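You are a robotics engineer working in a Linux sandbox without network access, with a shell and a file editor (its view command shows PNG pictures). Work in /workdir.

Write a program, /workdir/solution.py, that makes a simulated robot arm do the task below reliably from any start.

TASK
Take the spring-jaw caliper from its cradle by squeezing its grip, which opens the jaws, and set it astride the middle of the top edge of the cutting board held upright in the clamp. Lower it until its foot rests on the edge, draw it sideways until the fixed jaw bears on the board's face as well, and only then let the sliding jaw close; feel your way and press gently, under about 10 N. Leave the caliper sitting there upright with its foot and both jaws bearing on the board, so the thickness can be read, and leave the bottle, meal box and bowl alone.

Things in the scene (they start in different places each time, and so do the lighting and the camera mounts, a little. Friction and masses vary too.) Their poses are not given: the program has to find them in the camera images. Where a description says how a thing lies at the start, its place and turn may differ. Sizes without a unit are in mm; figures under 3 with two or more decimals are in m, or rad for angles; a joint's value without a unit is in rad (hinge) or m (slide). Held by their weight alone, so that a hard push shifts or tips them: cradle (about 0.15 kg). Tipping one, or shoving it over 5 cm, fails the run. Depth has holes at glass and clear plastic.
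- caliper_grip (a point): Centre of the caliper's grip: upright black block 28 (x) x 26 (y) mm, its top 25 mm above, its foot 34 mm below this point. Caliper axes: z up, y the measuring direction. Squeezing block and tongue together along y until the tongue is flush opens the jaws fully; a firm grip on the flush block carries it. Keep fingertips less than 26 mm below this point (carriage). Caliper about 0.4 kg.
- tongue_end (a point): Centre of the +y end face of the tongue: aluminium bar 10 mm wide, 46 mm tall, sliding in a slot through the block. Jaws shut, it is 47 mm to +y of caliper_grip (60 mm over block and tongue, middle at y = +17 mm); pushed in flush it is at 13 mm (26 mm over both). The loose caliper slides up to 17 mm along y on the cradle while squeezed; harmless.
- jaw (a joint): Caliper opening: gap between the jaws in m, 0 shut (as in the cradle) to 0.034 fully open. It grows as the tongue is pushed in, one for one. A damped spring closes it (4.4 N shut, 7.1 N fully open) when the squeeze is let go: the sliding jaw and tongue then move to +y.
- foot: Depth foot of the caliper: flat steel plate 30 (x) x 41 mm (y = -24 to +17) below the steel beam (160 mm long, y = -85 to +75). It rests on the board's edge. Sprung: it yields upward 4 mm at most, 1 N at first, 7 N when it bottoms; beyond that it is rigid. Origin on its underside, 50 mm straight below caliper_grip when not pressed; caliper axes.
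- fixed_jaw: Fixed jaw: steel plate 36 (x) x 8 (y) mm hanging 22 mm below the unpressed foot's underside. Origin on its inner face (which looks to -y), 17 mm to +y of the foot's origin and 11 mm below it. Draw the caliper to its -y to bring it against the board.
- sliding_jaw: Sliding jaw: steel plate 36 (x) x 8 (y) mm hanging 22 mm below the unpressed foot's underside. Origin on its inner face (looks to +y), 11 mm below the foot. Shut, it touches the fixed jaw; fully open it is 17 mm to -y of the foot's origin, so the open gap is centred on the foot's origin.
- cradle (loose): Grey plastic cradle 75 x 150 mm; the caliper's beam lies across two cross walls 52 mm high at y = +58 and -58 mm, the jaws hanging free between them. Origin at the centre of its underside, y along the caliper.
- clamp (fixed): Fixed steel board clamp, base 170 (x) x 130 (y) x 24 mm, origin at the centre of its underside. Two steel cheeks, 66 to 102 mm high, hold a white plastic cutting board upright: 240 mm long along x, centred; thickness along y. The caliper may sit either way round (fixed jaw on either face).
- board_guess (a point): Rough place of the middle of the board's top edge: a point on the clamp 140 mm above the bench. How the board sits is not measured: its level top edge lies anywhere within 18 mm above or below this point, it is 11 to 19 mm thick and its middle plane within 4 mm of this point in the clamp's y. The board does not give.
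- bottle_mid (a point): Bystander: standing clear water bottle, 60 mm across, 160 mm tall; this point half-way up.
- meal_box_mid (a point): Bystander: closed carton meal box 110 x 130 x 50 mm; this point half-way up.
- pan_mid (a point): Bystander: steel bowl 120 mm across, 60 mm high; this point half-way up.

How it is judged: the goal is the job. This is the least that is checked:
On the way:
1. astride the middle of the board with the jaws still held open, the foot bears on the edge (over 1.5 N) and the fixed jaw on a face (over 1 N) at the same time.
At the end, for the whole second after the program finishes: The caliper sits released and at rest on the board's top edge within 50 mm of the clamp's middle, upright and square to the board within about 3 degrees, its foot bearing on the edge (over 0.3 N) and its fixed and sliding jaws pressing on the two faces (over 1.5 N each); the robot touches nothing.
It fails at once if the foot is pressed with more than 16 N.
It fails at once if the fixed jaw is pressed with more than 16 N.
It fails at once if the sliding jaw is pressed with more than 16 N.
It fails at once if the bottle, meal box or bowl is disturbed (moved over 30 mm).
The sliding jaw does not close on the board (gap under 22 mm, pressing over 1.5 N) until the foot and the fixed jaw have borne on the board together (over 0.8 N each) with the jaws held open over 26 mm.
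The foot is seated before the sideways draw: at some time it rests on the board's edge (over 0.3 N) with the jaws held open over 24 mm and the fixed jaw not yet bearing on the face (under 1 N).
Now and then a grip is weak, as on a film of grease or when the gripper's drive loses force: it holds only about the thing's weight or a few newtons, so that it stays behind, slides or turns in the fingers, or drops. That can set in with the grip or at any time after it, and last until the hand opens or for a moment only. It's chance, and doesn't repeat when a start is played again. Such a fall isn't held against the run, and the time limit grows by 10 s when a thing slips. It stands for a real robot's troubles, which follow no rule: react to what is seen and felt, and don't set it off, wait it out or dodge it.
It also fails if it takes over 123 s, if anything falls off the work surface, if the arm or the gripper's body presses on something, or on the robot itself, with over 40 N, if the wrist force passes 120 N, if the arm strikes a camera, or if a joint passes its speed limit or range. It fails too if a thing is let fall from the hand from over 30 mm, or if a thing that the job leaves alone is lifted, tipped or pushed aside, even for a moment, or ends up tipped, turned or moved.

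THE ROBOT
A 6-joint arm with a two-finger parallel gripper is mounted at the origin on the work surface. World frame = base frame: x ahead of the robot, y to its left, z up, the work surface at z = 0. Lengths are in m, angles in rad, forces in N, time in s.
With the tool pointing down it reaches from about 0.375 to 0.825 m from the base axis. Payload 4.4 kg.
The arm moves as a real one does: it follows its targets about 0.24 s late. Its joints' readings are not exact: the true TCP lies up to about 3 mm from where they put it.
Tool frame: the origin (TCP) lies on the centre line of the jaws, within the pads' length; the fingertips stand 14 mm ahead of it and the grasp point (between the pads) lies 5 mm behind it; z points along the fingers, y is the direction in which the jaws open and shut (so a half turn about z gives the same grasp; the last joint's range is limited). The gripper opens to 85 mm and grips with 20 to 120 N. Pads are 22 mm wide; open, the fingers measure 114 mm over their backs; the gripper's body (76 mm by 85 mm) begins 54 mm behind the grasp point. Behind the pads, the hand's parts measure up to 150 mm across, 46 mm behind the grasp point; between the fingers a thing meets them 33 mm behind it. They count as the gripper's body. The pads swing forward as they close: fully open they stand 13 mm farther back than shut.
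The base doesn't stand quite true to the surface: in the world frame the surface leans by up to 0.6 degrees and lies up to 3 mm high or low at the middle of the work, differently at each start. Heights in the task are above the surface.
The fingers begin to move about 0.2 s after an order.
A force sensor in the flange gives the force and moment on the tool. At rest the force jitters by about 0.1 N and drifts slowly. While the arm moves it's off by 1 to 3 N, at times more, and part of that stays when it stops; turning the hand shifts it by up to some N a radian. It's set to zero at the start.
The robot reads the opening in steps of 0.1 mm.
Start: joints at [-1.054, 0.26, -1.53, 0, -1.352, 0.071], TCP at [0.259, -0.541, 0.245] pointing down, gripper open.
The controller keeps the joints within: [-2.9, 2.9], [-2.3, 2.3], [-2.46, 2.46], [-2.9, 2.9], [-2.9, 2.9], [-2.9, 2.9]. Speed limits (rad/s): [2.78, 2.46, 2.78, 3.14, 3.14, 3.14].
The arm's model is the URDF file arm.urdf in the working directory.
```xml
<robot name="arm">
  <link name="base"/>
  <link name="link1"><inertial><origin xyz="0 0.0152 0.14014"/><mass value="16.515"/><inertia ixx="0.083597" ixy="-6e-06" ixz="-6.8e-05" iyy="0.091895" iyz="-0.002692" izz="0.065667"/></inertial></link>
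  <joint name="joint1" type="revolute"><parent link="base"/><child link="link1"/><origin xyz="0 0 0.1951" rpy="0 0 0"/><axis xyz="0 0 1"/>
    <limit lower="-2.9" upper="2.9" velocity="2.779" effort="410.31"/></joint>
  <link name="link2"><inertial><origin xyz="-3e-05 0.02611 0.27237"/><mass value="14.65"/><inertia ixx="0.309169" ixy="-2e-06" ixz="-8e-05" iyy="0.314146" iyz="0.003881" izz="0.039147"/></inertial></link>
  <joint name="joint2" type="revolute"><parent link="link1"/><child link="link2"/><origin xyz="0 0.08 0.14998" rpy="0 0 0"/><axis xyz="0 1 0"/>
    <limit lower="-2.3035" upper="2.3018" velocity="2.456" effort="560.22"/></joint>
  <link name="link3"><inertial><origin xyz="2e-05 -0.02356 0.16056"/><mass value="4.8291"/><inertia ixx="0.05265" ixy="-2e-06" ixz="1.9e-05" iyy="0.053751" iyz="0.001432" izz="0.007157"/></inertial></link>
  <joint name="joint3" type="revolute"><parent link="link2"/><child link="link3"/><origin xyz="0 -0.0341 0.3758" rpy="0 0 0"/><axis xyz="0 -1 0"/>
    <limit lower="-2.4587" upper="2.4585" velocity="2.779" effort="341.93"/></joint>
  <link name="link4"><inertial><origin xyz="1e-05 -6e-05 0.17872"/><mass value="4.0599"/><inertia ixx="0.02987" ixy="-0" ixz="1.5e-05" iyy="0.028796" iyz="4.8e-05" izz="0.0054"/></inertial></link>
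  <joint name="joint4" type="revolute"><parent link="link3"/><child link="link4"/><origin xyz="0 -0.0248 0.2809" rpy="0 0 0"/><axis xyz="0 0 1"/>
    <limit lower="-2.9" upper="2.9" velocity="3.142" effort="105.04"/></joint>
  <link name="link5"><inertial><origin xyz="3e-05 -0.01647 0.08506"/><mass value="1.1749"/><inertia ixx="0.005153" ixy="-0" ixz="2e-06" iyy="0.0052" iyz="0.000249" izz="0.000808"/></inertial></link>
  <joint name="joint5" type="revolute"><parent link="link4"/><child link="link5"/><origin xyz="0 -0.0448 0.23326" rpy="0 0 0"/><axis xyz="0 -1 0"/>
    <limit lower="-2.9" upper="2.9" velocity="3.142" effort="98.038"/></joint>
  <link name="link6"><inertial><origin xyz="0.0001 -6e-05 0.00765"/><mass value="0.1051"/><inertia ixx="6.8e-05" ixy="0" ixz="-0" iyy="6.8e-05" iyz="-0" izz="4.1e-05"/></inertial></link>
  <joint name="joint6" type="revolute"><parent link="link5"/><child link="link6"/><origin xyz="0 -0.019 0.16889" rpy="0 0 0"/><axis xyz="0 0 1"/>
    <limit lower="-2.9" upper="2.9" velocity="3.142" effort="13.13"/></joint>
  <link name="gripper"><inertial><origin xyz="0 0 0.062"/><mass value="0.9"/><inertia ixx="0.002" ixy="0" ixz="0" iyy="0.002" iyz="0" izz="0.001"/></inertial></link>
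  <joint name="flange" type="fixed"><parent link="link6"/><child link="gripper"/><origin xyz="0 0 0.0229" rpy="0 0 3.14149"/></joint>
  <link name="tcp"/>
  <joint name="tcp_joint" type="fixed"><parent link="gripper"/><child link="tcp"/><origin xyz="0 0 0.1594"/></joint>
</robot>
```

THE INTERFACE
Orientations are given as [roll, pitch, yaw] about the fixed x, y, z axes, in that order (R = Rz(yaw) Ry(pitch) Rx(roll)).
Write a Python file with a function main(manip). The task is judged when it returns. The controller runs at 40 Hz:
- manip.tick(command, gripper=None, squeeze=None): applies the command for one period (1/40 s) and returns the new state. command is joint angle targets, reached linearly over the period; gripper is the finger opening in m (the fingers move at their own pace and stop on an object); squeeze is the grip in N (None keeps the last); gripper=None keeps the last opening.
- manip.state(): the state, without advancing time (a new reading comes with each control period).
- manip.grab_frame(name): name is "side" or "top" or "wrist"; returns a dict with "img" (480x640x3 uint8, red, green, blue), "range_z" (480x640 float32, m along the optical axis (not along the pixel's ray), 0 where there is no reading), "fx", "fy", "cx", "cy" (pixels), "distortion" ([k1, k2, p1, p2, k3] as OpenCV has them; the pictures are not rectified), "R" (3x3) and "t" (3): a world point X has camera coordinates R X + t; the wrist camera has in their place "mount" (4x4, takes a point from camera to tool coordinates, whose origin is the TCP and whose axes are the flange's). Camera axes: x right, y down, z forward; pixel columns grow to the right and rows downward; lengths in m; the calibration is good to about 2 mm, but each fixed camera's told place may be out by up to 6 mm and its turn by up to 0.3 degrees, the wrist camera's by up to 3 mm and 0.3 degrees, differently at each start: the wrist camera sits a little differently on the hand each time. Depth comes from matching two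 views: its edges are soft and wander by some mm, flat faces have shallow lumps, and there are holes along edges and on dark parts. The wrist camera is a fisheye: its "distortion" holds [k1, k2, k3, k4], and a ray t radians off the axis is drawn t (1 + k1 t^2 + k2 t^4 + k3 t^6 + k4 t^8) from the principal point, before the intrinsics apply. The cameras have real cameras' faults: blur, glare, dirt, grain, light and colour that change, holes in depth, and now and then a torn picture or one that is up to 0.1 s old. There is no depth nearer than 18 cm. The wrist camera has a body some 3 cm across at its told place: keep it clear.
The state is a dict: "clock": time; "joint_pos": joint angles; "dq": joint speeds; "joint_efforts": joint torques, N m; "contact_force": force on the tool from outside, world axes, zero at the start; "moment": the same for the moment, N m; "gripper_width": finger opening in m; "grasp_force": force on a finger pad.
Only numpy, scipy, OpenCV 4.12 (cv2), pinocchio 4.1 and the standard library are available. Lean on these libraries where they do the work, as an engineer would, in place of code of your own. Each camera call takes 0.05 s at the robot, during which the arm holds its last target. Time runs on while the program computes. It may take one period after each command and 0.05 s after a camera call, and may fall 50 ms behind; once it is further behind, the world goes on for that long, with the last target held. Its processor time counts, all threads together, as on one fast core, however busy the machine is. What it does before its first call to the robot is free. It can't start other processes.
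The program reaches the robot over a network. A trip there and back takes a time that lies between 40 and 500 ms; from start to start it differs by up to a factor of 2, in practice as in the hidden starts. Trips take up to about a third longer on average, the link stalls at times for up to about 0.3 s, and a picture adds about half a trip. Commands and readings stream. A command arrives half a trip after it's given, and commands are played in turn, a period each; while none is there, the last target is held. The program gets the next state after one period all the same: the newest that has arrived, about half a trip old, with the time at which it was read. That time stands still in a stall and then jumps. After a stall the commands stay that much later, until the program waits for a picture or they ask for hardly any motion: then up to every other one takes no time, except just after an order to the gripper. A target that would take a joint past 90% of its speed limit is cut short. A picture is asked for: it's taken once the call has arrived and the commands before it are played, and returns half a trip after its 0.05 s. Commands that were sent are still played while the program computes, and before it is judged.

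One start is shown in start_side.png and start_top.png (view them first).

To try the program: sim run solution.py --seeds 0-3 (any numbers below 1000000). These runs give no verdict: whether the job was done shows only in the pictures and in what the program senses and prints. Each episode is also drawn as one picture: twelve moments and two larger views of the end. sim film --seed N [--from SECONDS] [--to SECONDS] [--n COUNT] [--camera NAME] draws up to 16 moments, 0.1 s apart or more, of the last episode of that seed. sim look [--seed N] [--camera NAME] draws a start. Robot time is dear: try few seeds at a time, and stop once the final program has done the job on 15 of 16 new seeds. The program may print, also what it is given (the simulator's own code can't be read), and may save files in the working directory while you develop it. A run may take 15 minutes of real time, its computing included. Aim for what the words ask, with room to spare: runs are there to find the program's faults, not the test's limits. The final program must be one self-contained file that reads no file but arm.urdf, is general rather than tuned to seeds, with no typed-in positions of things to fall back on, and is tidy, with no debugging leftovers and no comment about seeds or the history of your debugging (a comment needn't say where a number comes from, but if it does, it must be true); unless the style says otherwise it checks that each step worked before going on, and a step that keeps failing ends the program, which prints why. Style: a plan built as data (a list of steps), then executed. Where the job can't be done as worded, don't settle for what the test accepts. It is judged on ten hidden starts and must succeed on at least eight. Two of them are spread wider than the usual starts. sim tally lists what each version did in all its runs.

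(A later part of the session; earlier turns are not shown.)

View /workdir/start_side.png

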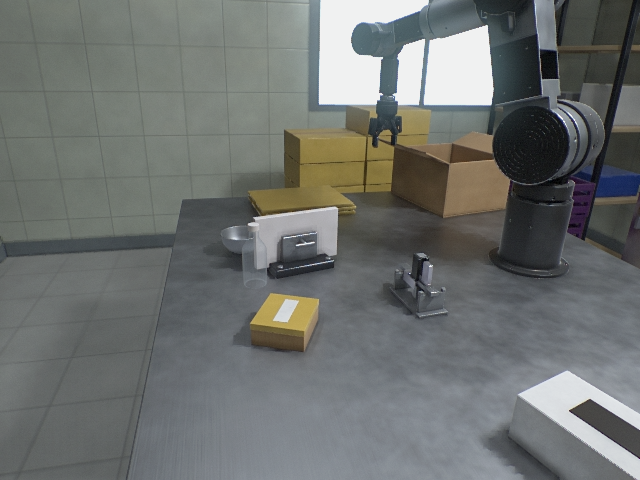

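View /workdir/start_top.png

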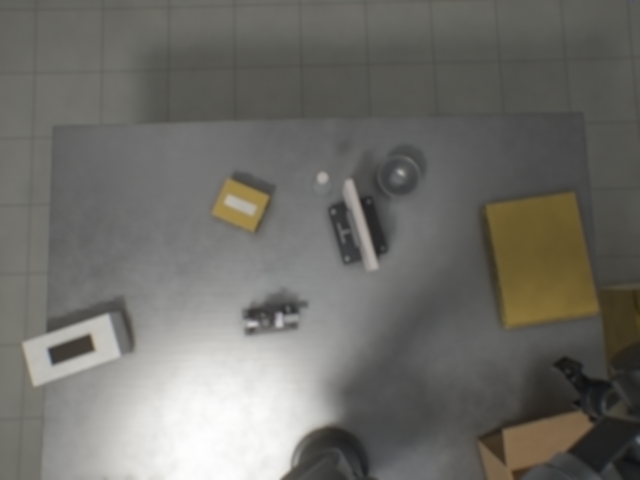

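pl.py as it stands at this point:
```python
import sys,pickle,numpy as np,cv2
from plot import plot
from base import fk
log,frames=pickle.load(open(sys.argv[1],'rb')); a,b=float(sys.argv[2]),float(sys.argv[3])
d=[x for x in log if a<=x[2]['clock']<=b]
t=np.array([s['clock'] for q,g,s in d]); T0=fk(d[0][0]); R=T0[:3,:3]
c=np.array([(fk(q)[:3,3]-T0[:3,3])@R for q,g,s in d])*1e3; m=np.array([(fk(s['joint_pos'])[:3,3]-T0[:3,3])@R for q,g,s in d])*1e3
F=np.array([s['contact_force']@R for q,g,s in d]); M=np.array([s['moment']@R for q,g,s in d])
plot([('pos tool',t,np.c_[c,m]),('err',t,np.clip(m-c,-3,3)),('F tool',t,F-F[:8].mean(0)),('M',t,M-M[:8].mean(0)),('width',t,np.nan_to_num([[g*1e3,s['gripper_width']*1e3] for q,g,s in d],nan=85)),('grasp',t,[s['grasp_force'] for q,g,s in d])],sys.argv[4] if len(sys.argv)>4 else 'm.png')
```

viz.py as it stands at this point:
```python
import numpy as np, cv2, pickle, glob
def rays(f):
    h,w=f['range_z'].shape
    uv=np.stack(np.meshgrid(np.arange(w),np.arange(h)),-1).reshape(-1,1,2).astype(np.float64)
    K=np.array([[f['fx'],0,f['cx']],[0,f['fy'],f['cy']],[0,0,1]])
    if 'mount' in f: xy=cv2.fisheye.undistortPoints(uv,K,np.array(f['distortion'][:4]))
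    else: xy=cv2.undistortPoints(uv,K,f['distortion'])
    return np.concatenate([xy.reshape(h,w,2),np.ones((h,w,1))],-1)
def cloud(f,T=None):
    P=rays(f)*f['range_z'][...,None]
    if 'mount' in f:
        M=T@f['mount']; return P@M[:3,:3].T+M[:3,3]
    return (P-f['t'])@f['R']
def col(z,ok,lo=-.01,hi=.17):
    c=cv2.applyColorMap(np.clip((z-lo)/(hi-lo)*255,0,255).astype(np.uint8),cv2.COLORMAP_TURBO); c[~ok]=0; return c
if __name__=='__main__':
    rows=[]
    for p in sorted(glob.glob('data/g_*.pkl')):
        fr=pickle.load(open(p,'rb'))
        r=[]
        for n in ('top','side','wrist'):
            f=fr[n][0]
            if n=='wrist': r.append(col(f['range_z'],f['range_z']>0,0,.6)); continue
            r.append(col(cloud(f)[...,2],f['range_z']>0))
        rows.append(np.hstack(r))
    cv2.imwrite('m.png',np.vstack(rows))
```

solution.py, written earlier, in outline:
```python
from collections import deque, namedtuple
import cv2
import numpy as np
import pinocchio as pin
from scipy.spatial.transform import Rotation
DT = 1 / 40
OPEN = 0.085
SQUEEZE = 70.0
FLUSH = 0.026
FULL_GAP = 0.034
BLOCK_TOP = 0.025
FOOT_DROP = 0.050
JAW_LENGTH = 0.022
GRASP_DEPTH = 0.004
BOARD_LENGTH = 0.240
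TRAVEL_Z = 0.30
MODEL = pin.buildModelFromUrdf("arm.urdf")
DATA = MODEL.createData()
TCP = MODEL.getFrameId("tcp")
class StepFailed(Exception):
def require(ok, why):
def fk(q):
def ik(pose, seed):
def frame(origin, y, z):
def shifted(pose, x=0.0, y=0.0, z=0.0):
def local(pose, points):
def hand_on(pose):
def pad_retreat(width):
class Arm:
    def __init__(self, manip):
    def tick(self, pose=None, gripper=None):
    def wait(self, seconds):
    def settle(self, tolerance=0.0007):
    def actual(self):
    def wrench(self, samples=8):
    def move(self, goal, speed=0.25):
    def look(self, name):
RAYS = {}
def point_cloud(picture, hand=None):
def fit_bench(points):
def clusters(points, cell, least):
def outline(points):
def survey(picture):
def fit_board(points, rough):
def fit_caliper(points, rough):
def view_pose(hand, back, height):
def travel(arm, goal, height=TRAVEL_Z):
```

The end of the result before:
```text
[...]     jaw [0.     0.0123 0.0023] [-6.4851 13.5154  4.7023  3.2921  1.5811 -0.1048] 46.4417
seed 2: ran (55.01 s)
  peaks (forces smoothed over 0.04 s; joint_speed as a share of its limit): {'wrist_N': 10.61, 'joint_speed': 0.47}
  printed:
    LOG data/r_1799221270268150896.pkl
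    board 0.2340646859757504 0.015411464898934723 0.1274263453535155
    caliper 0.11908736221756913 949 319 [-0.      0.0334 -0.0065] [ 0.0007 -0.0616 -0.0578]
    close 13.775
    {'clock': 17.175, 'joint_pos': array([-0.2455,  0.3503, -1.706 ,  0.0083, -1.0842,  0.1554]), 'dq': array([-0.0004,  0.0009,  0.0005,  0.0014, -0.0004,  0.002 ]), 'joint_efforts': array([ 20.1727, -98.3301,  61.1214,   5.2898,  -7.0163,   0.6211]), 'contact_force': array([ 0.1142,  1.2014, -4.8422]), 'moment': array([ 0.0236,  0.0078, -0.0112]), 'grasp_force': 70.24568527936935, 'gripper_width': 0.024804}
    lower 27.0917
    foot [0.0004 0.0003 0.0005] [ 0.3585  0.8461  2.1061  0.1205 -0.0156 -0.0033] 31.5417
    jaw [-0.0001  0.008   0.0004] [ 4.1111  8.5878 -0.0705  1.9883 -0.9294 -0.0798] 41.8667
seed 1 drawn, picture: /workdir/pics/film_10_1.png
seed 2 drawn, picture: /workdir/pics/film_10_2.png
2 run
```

```bash
cd /workdir; python pl.py data/r_1799221270268102896.pkl 30 54 m0.png; python pl.py data/r_1799221270268150896.pkl 13.3 50 m1.png
cat > ih.py <<'E'
import pickle,cv2,numpy as np,sys
import solution as S
from viz import col
r=[]
for p in sys.argv[1:]:
    l,f=pickle.load(open(p,'rb')); w=[x[1] for x in f if x[0]=='wrist'][3:6]
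    r.append(np.hstack([cv2.resize(x['img'][220:370,160:460,::-1],None,fx=2,fy=2) for x in w]))
    o=[]
    for x in w:
        P=S.point_cloud(x,np.eye(4)); P=P[(P[:,2]<.12)&(np.abs(P[:,0])<.05)&(np.abs(P[:,1])<.1)]
        im=np.zeros((300,600,3),np.uint8); cc=col(P[:,2:],np.ones((len(P),1),bool),0.035,.1)[:,0]
        for a,b in sorted(zip(P.tolist(),cc.tolist()),key=lambda t:-t[0][2]): cv2.circle(im,(int(300+a[1]*3000),int(150-a[0]*3000)),1,b,-1)
        cv2.line(im,(300,0),(300,300),(99,99,99)); cv2.line(im,(0,150),(600,150),(99,99,99)); o.append(im)
        print(np.histogram(P[:,2]*1e3,np.arange(36,60,1))[0])
    r.append(np.hstack(o))
cv2.imwrite('m2.png',np.vstack(r))
E
python ih.py data/r_1799221270268102896.pkl data/r_1799221270268150896.pkl
```

View /workdir/m0.png

View /workdir/m1.png

View /workdir/m2.png

```text
[  0   0  18 131 124  37 176 907 779 233 116  92 109 121  98  74  79 120
 124  65  73 130 143]
[  0   0  25 185 158  32 172 943 823 212 100  92 120 110 115  75  95 108
 106  58  51 129 148]
[  0   0   7  91 232  78 265 890 750 234 151  79 108 125 104  82  70 137
 100 135 151  72  72]
[   0    1   43  187   84   16  198 1007  593  154   94  114   84  105
   99   75   83  121   81   49   91  176   98]
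[  0   0  35 156  90  13 211 941 630 170 126  98  88 107 105  91  92 117
  75  49  70 151 114]
[  0   0  24 175 122  33 253 957 523 159 119 104 107  99  85  81 101 119
 101  68 149 154  70]
```

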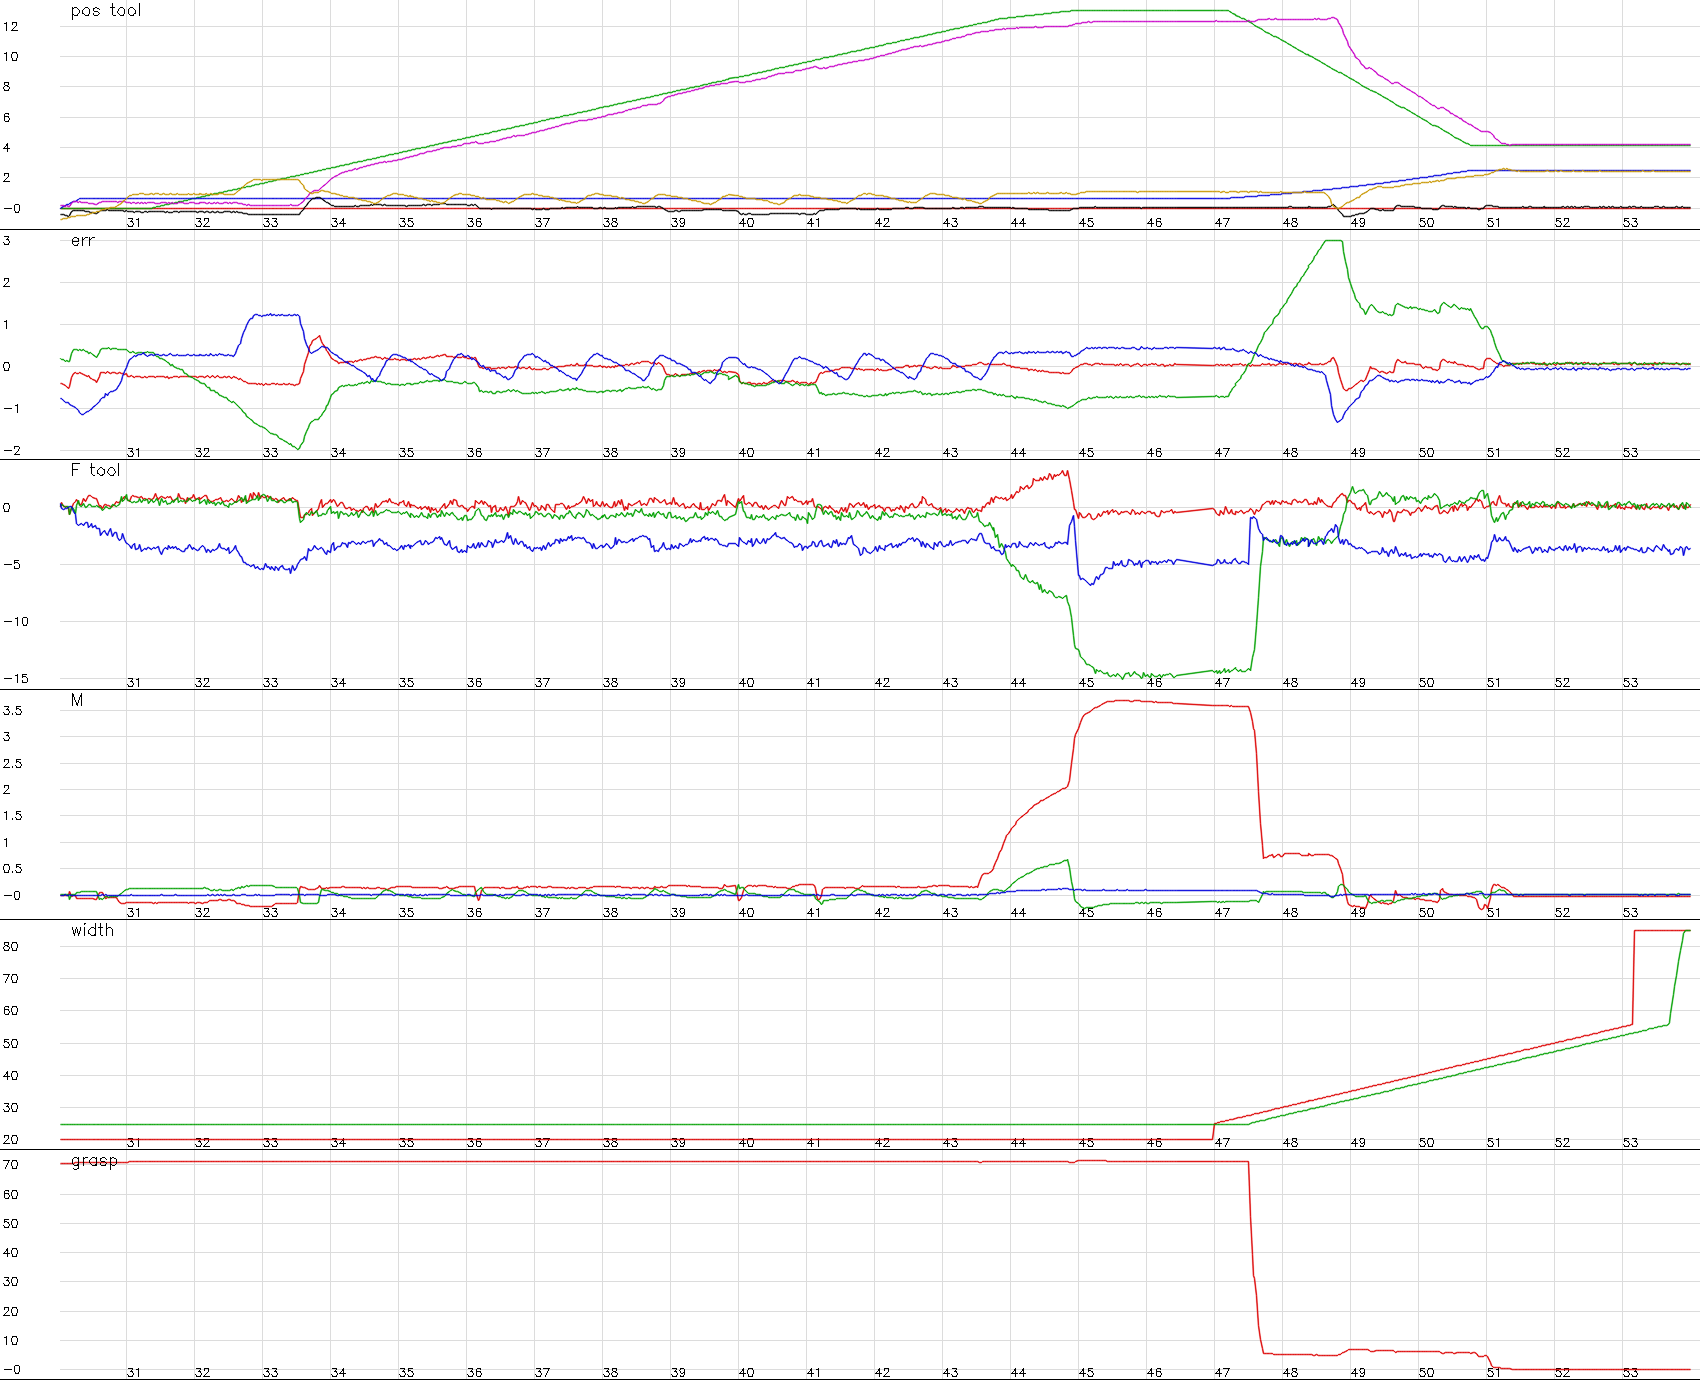

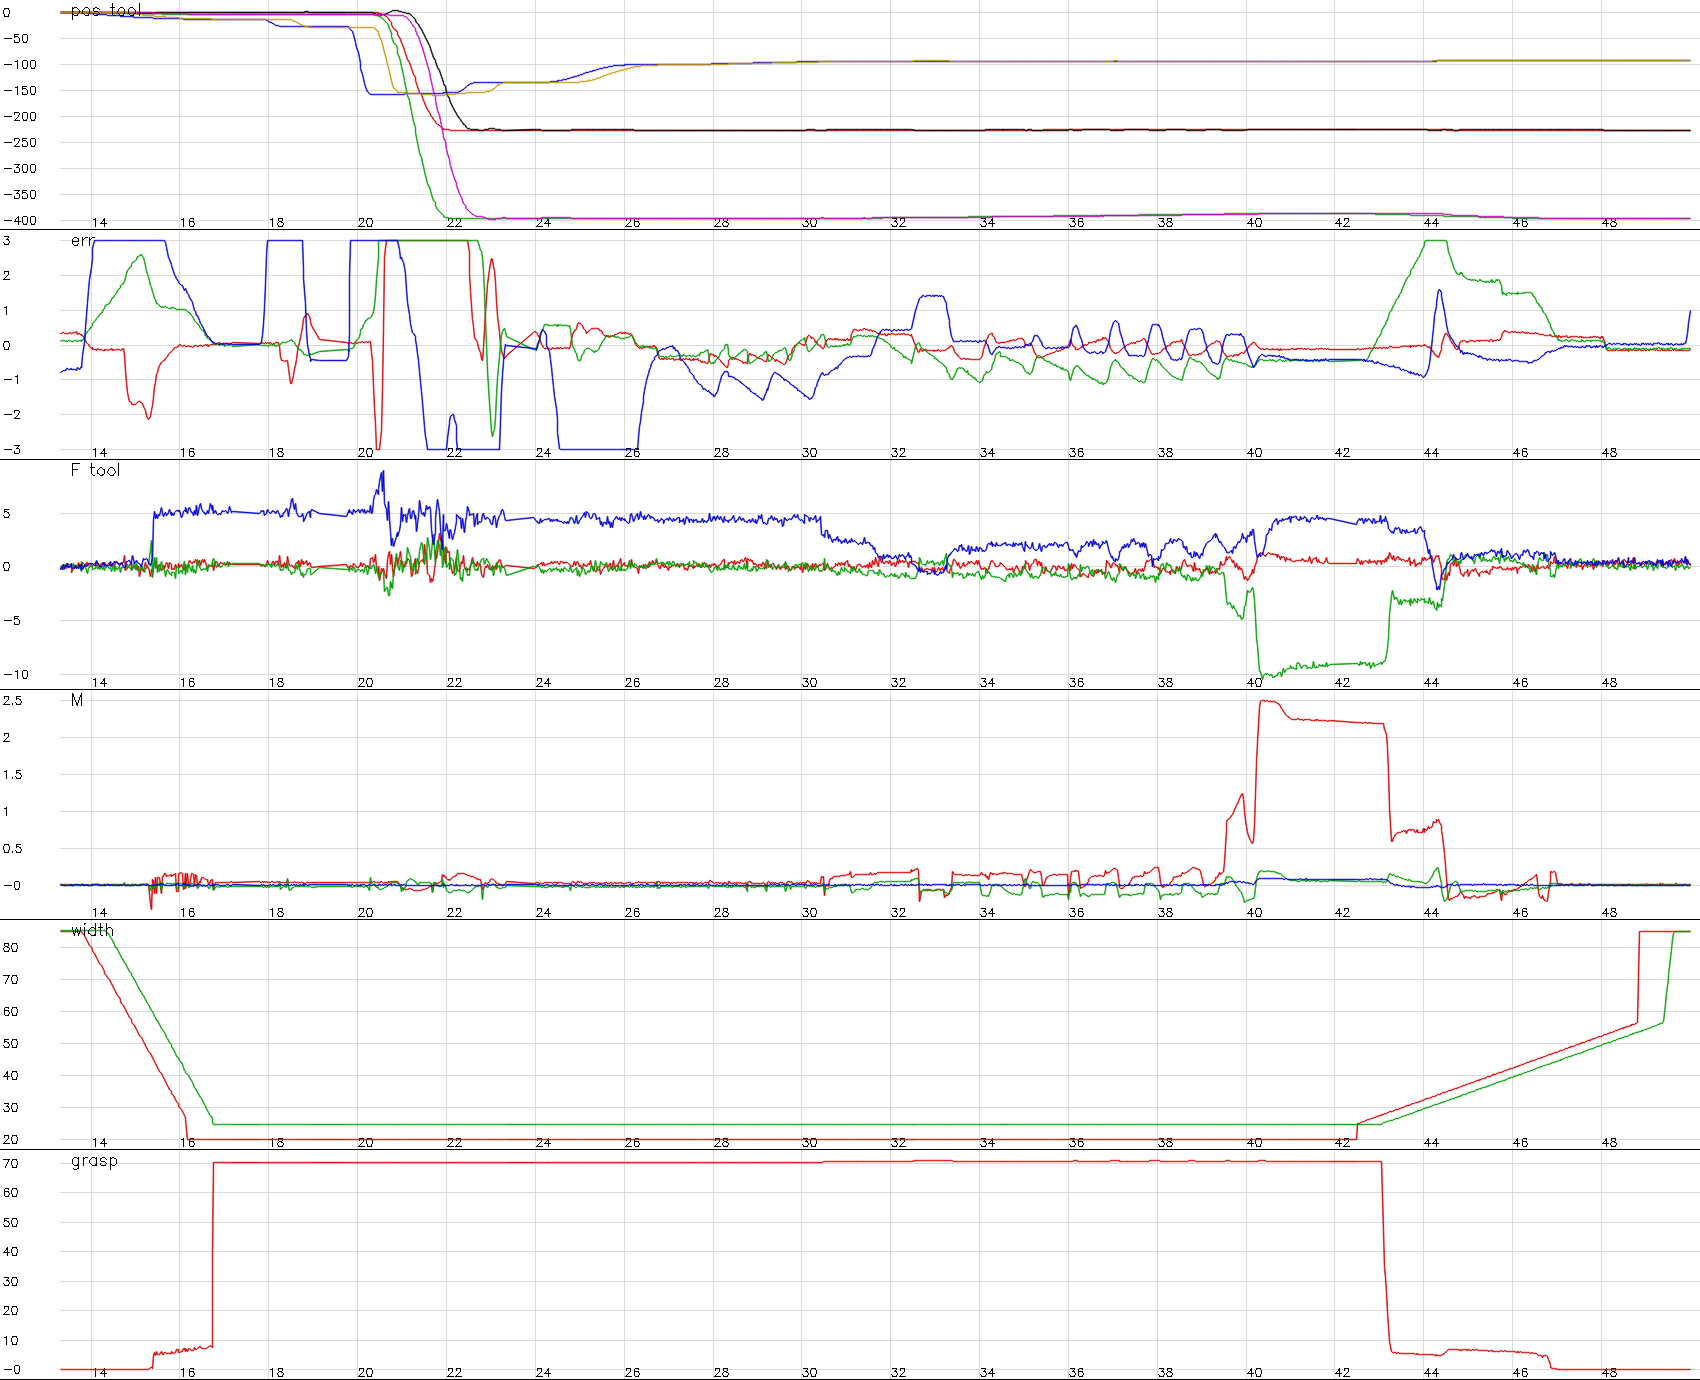

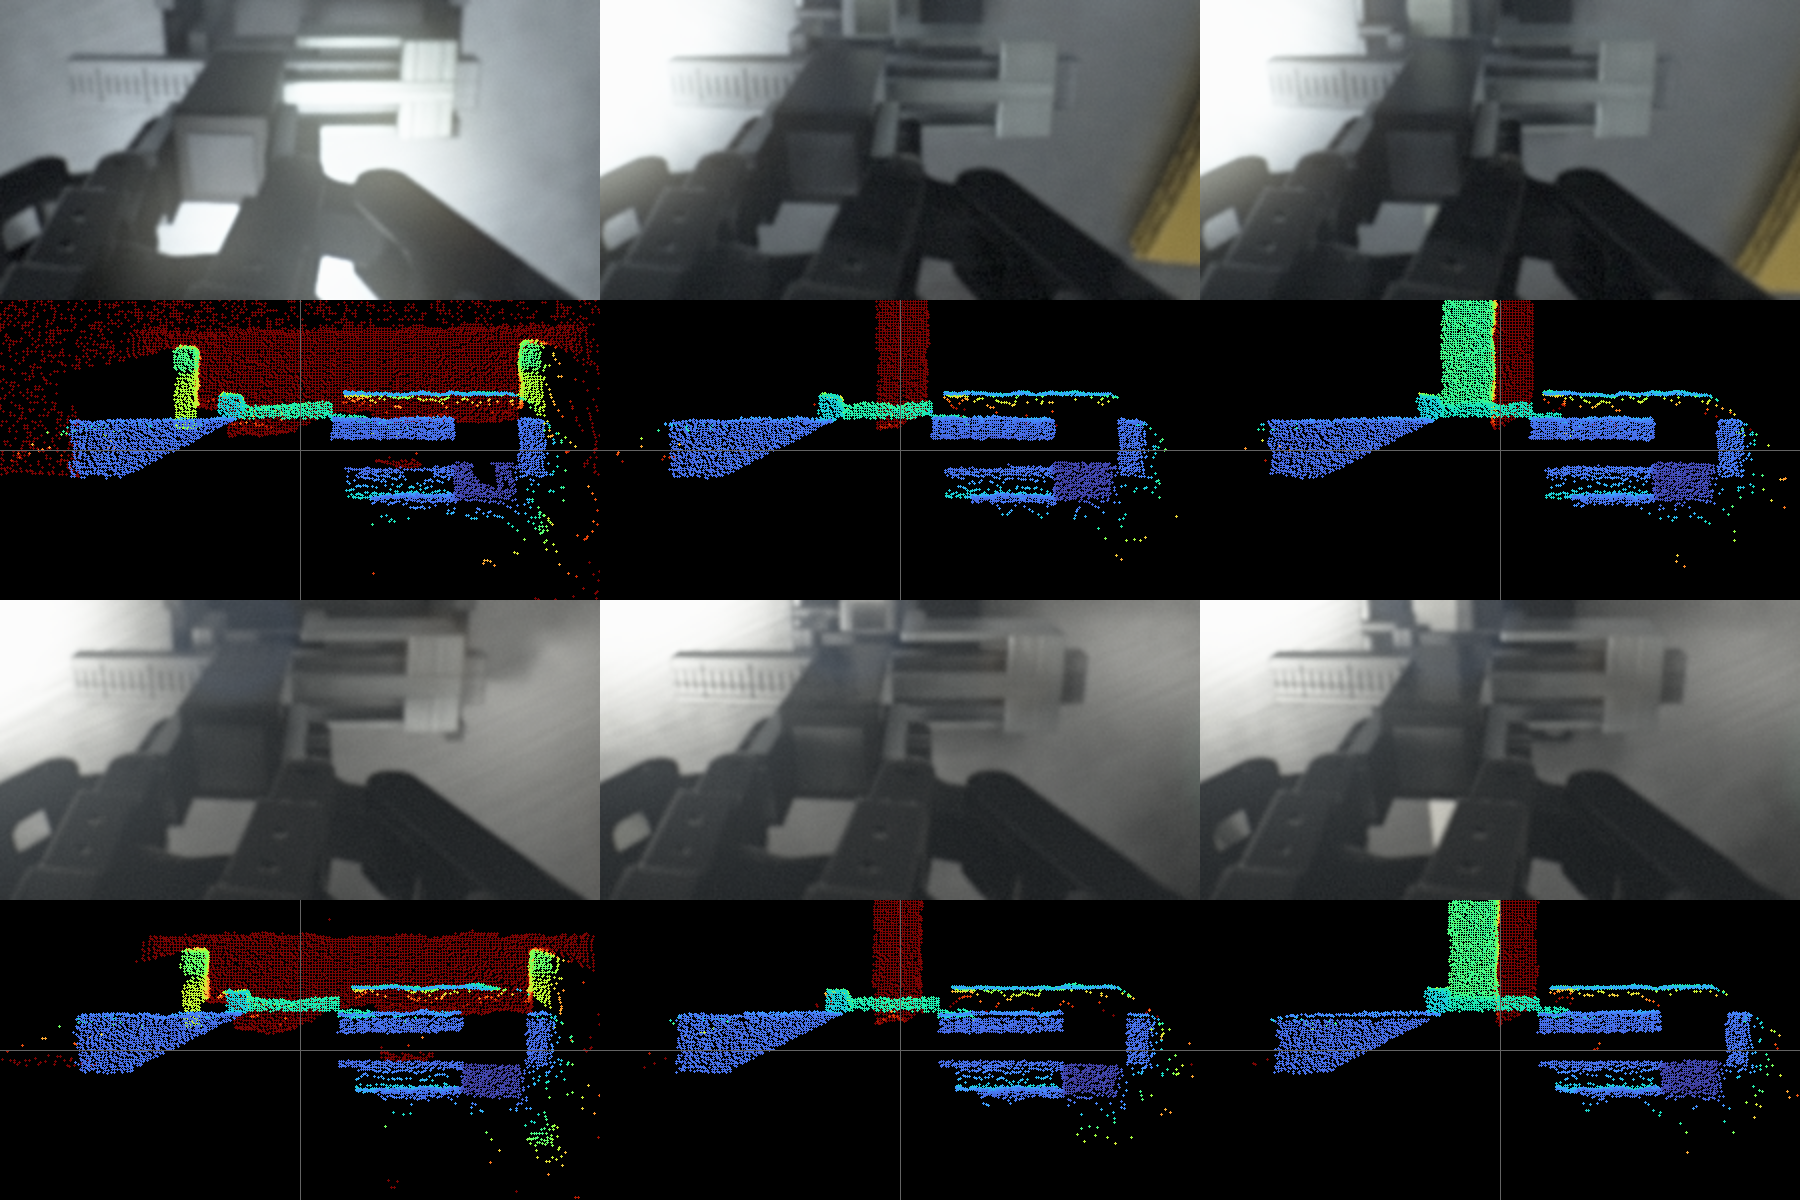

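```bash
cd /workdir; python - <<'E'
import pickle,numpy as np,glob
import solution as S
np.set_printoptions(precision=4,suppress=True,linewidth=170)
for p in sorted(glob.glob('data/r_*.pkl')):
    l,f=pickle.load(open(p,'rb'))
    g=np.array([s['grasp_force'] for q,_,s in l]); i=np.where(g>60)[0][-1]
    print(p,[(round(l[j][2]['gripper_width']*1e3,2),round(g[j],1)) for j in range(i-1,i+14)])
    print(' cmd lag',[(round(l[j][1]*1e3,2)) for j in (i,i+13)], 'final',l[-1][2]['gripper_width'])
    n,w,s=[x for x in f if x[0]=='wrist'][-1]
    T=S.fk(s['joint_pos']); P=S.point_cloud(w,T)
    n,w0,s0=f[1]; b,t=S.fit_board(S.point_cloud(w0,S.fk(s0['joint_pos'])),S.survey(f[0][1])['board'])
    L=S.local(b,P); k=(np.abs(L[:,0])<.03)&(np.abs(L[:,1])<.11)
    B=L[k&(np.abs(L[:,2]-.0145)<.003)&(np.abs(L[:,1])>.03)&(np.abs(L[:,0])<.012)]
    top=L[k&(np.abs(L[:,2]-.072)<.003)]
    print(' top',np.median(top,0),len(top),'beam',np.median(B,0),np.linalg.lstsq(np.c_[B[:,:2],np.ones(len(B))],B[:,2],rcond=None)[0],np.linalg.lstsq(np.c_[top[:,:2],np.ones(len(top))],top[:,2],rcond=None)[0])
E
```

```text
data/r_1799221074151308160.pkl [(25.23, np.float64(66.7)), (25.33, np.float64(60.4)), (25.44, np.float64(46.8)), (25.55, np.float64(42.8)), (25.65, np.float64(34.8)), (25.76, np.float64(26.7)), (25.86, np.float64(14.9)), (25.86, np.float64(11.2)), (25.97, np.float64(6.2)), (26.18, np.float64(5.8)), (26.29, np.float64(5.8)), (26.39, np.float64(5.4)), (26.5, np.float64(5.4)), (26.61, np.float64(5.3)), (26.71, np.float64(5.2))]
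 cmd lag [np.float64(27.63), np.float64(29.25)] final 0.085012
board 0.23524861036946584 0.010263127288561057 0.12193458622805586
 top [-0.     -0.0095  0.074 ] 797 beam [ 0.0004 -0.0643  0.0166] [0.0004 0.0005 0.0164] [-0.0086 -0.0345  0.0734]
data/r_1799221074177116168.pkl [(25.23, np.float64(68.4)), (25.23, np.float64(67.4)), (25.33, np.float64(59.8)), (25.44, np.float64(51.6)), (25.55, np.float64(44.6)), (25.65, np.float64(30.8)), (25.76, np.float64(22.7)), (25.86, np.float64(15.5)), (25.97, np.float64(10.5)), (25.97, np.float64(8.7)), (26.08, np.float64(6.1)), (26.29, np.float64(4.9)), (26.39, np.float64(4.9)), (26.61, np.float64(4.9)), (26.71, np.float64(4.9))]
 cmd lag [np.float64(27.63), np.float64(29.25)] final 0.085012
board 0.23381336574158654 0.016188093655484435 0.1411660569734412
 top [ 0.001  -0.0077  0.0736] 873 beam [ 0.0014 -0.031   0.0162] [0.0005 0.0011 0.016 ] [ 0.0001 -0.0152  0.0733]
data/r_1799221270268102896.pkl [(24.8, np.float64(71.2)), (24.8, np.float64(71.2)), (25.12, np.float64(52.1)), (25.33, np.float64(39.2)), (25.44, np.float64(32.3)), (25.44, np.float64(31.3)), (25.55, np.float64(25.3)), (25.76, np.float64(14.9)), (25.86, np.float64(10.4)), (25.97, np.float64(7.2)), (26.08, np.float64(5.6)), (26.08, np.float64(5.6)), (26.29, np.float64(5.3)), (26.5, np.float64(5.4)), (26.61, np.float64(5.4))]
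 cmd lag [np.float64(27.5), np.float64(29.13)] final 0.085012
board 0.23333423705405032 0.016173155374133892 0.14113962398966057
 top [ 0.0002 -0.0069  0.0739] 822 beam [ 0.0004 -0.0308  0.0165] [-0.0066  0.0004  0.0163] [-0.0018 -0.0367  0.0734]
data/r_1799221270268150896.pkl [(24.8, np.float64(70.5)), (24.8, np.float64(70.5)), (25.23, np.float64(47.3)), (25.44, np.float64(34.5)), (25.44, np.float64(31.3)), (25.55, np.float64(26.3)), (25.65, np.float64(19.3)), (25.76, np.float64(14.6)), (25.86, np.float64(9.6)), (25.97, np.float64(6.2)), (26.08, np.float64(5.9)), (26.29, np.float64(5.8)), (26.39, np.float64(5.8)), (26.5, np.float64(5.6)), (26.61, np.float64(5.6))]
 cmd lag [np.float64(27.75), np.float64(29.38)] final 0.085012
board 0.23406465532542406 0.015411514628467213 0.12743435826223826
 top [ 0.0027 -0.0052  0.0742] 531 beam [ 0.003  -0.0424  0.017 ] [0.0108 0.0002 0.0166] [ 0.0216 -0.0901  0.0729]
```

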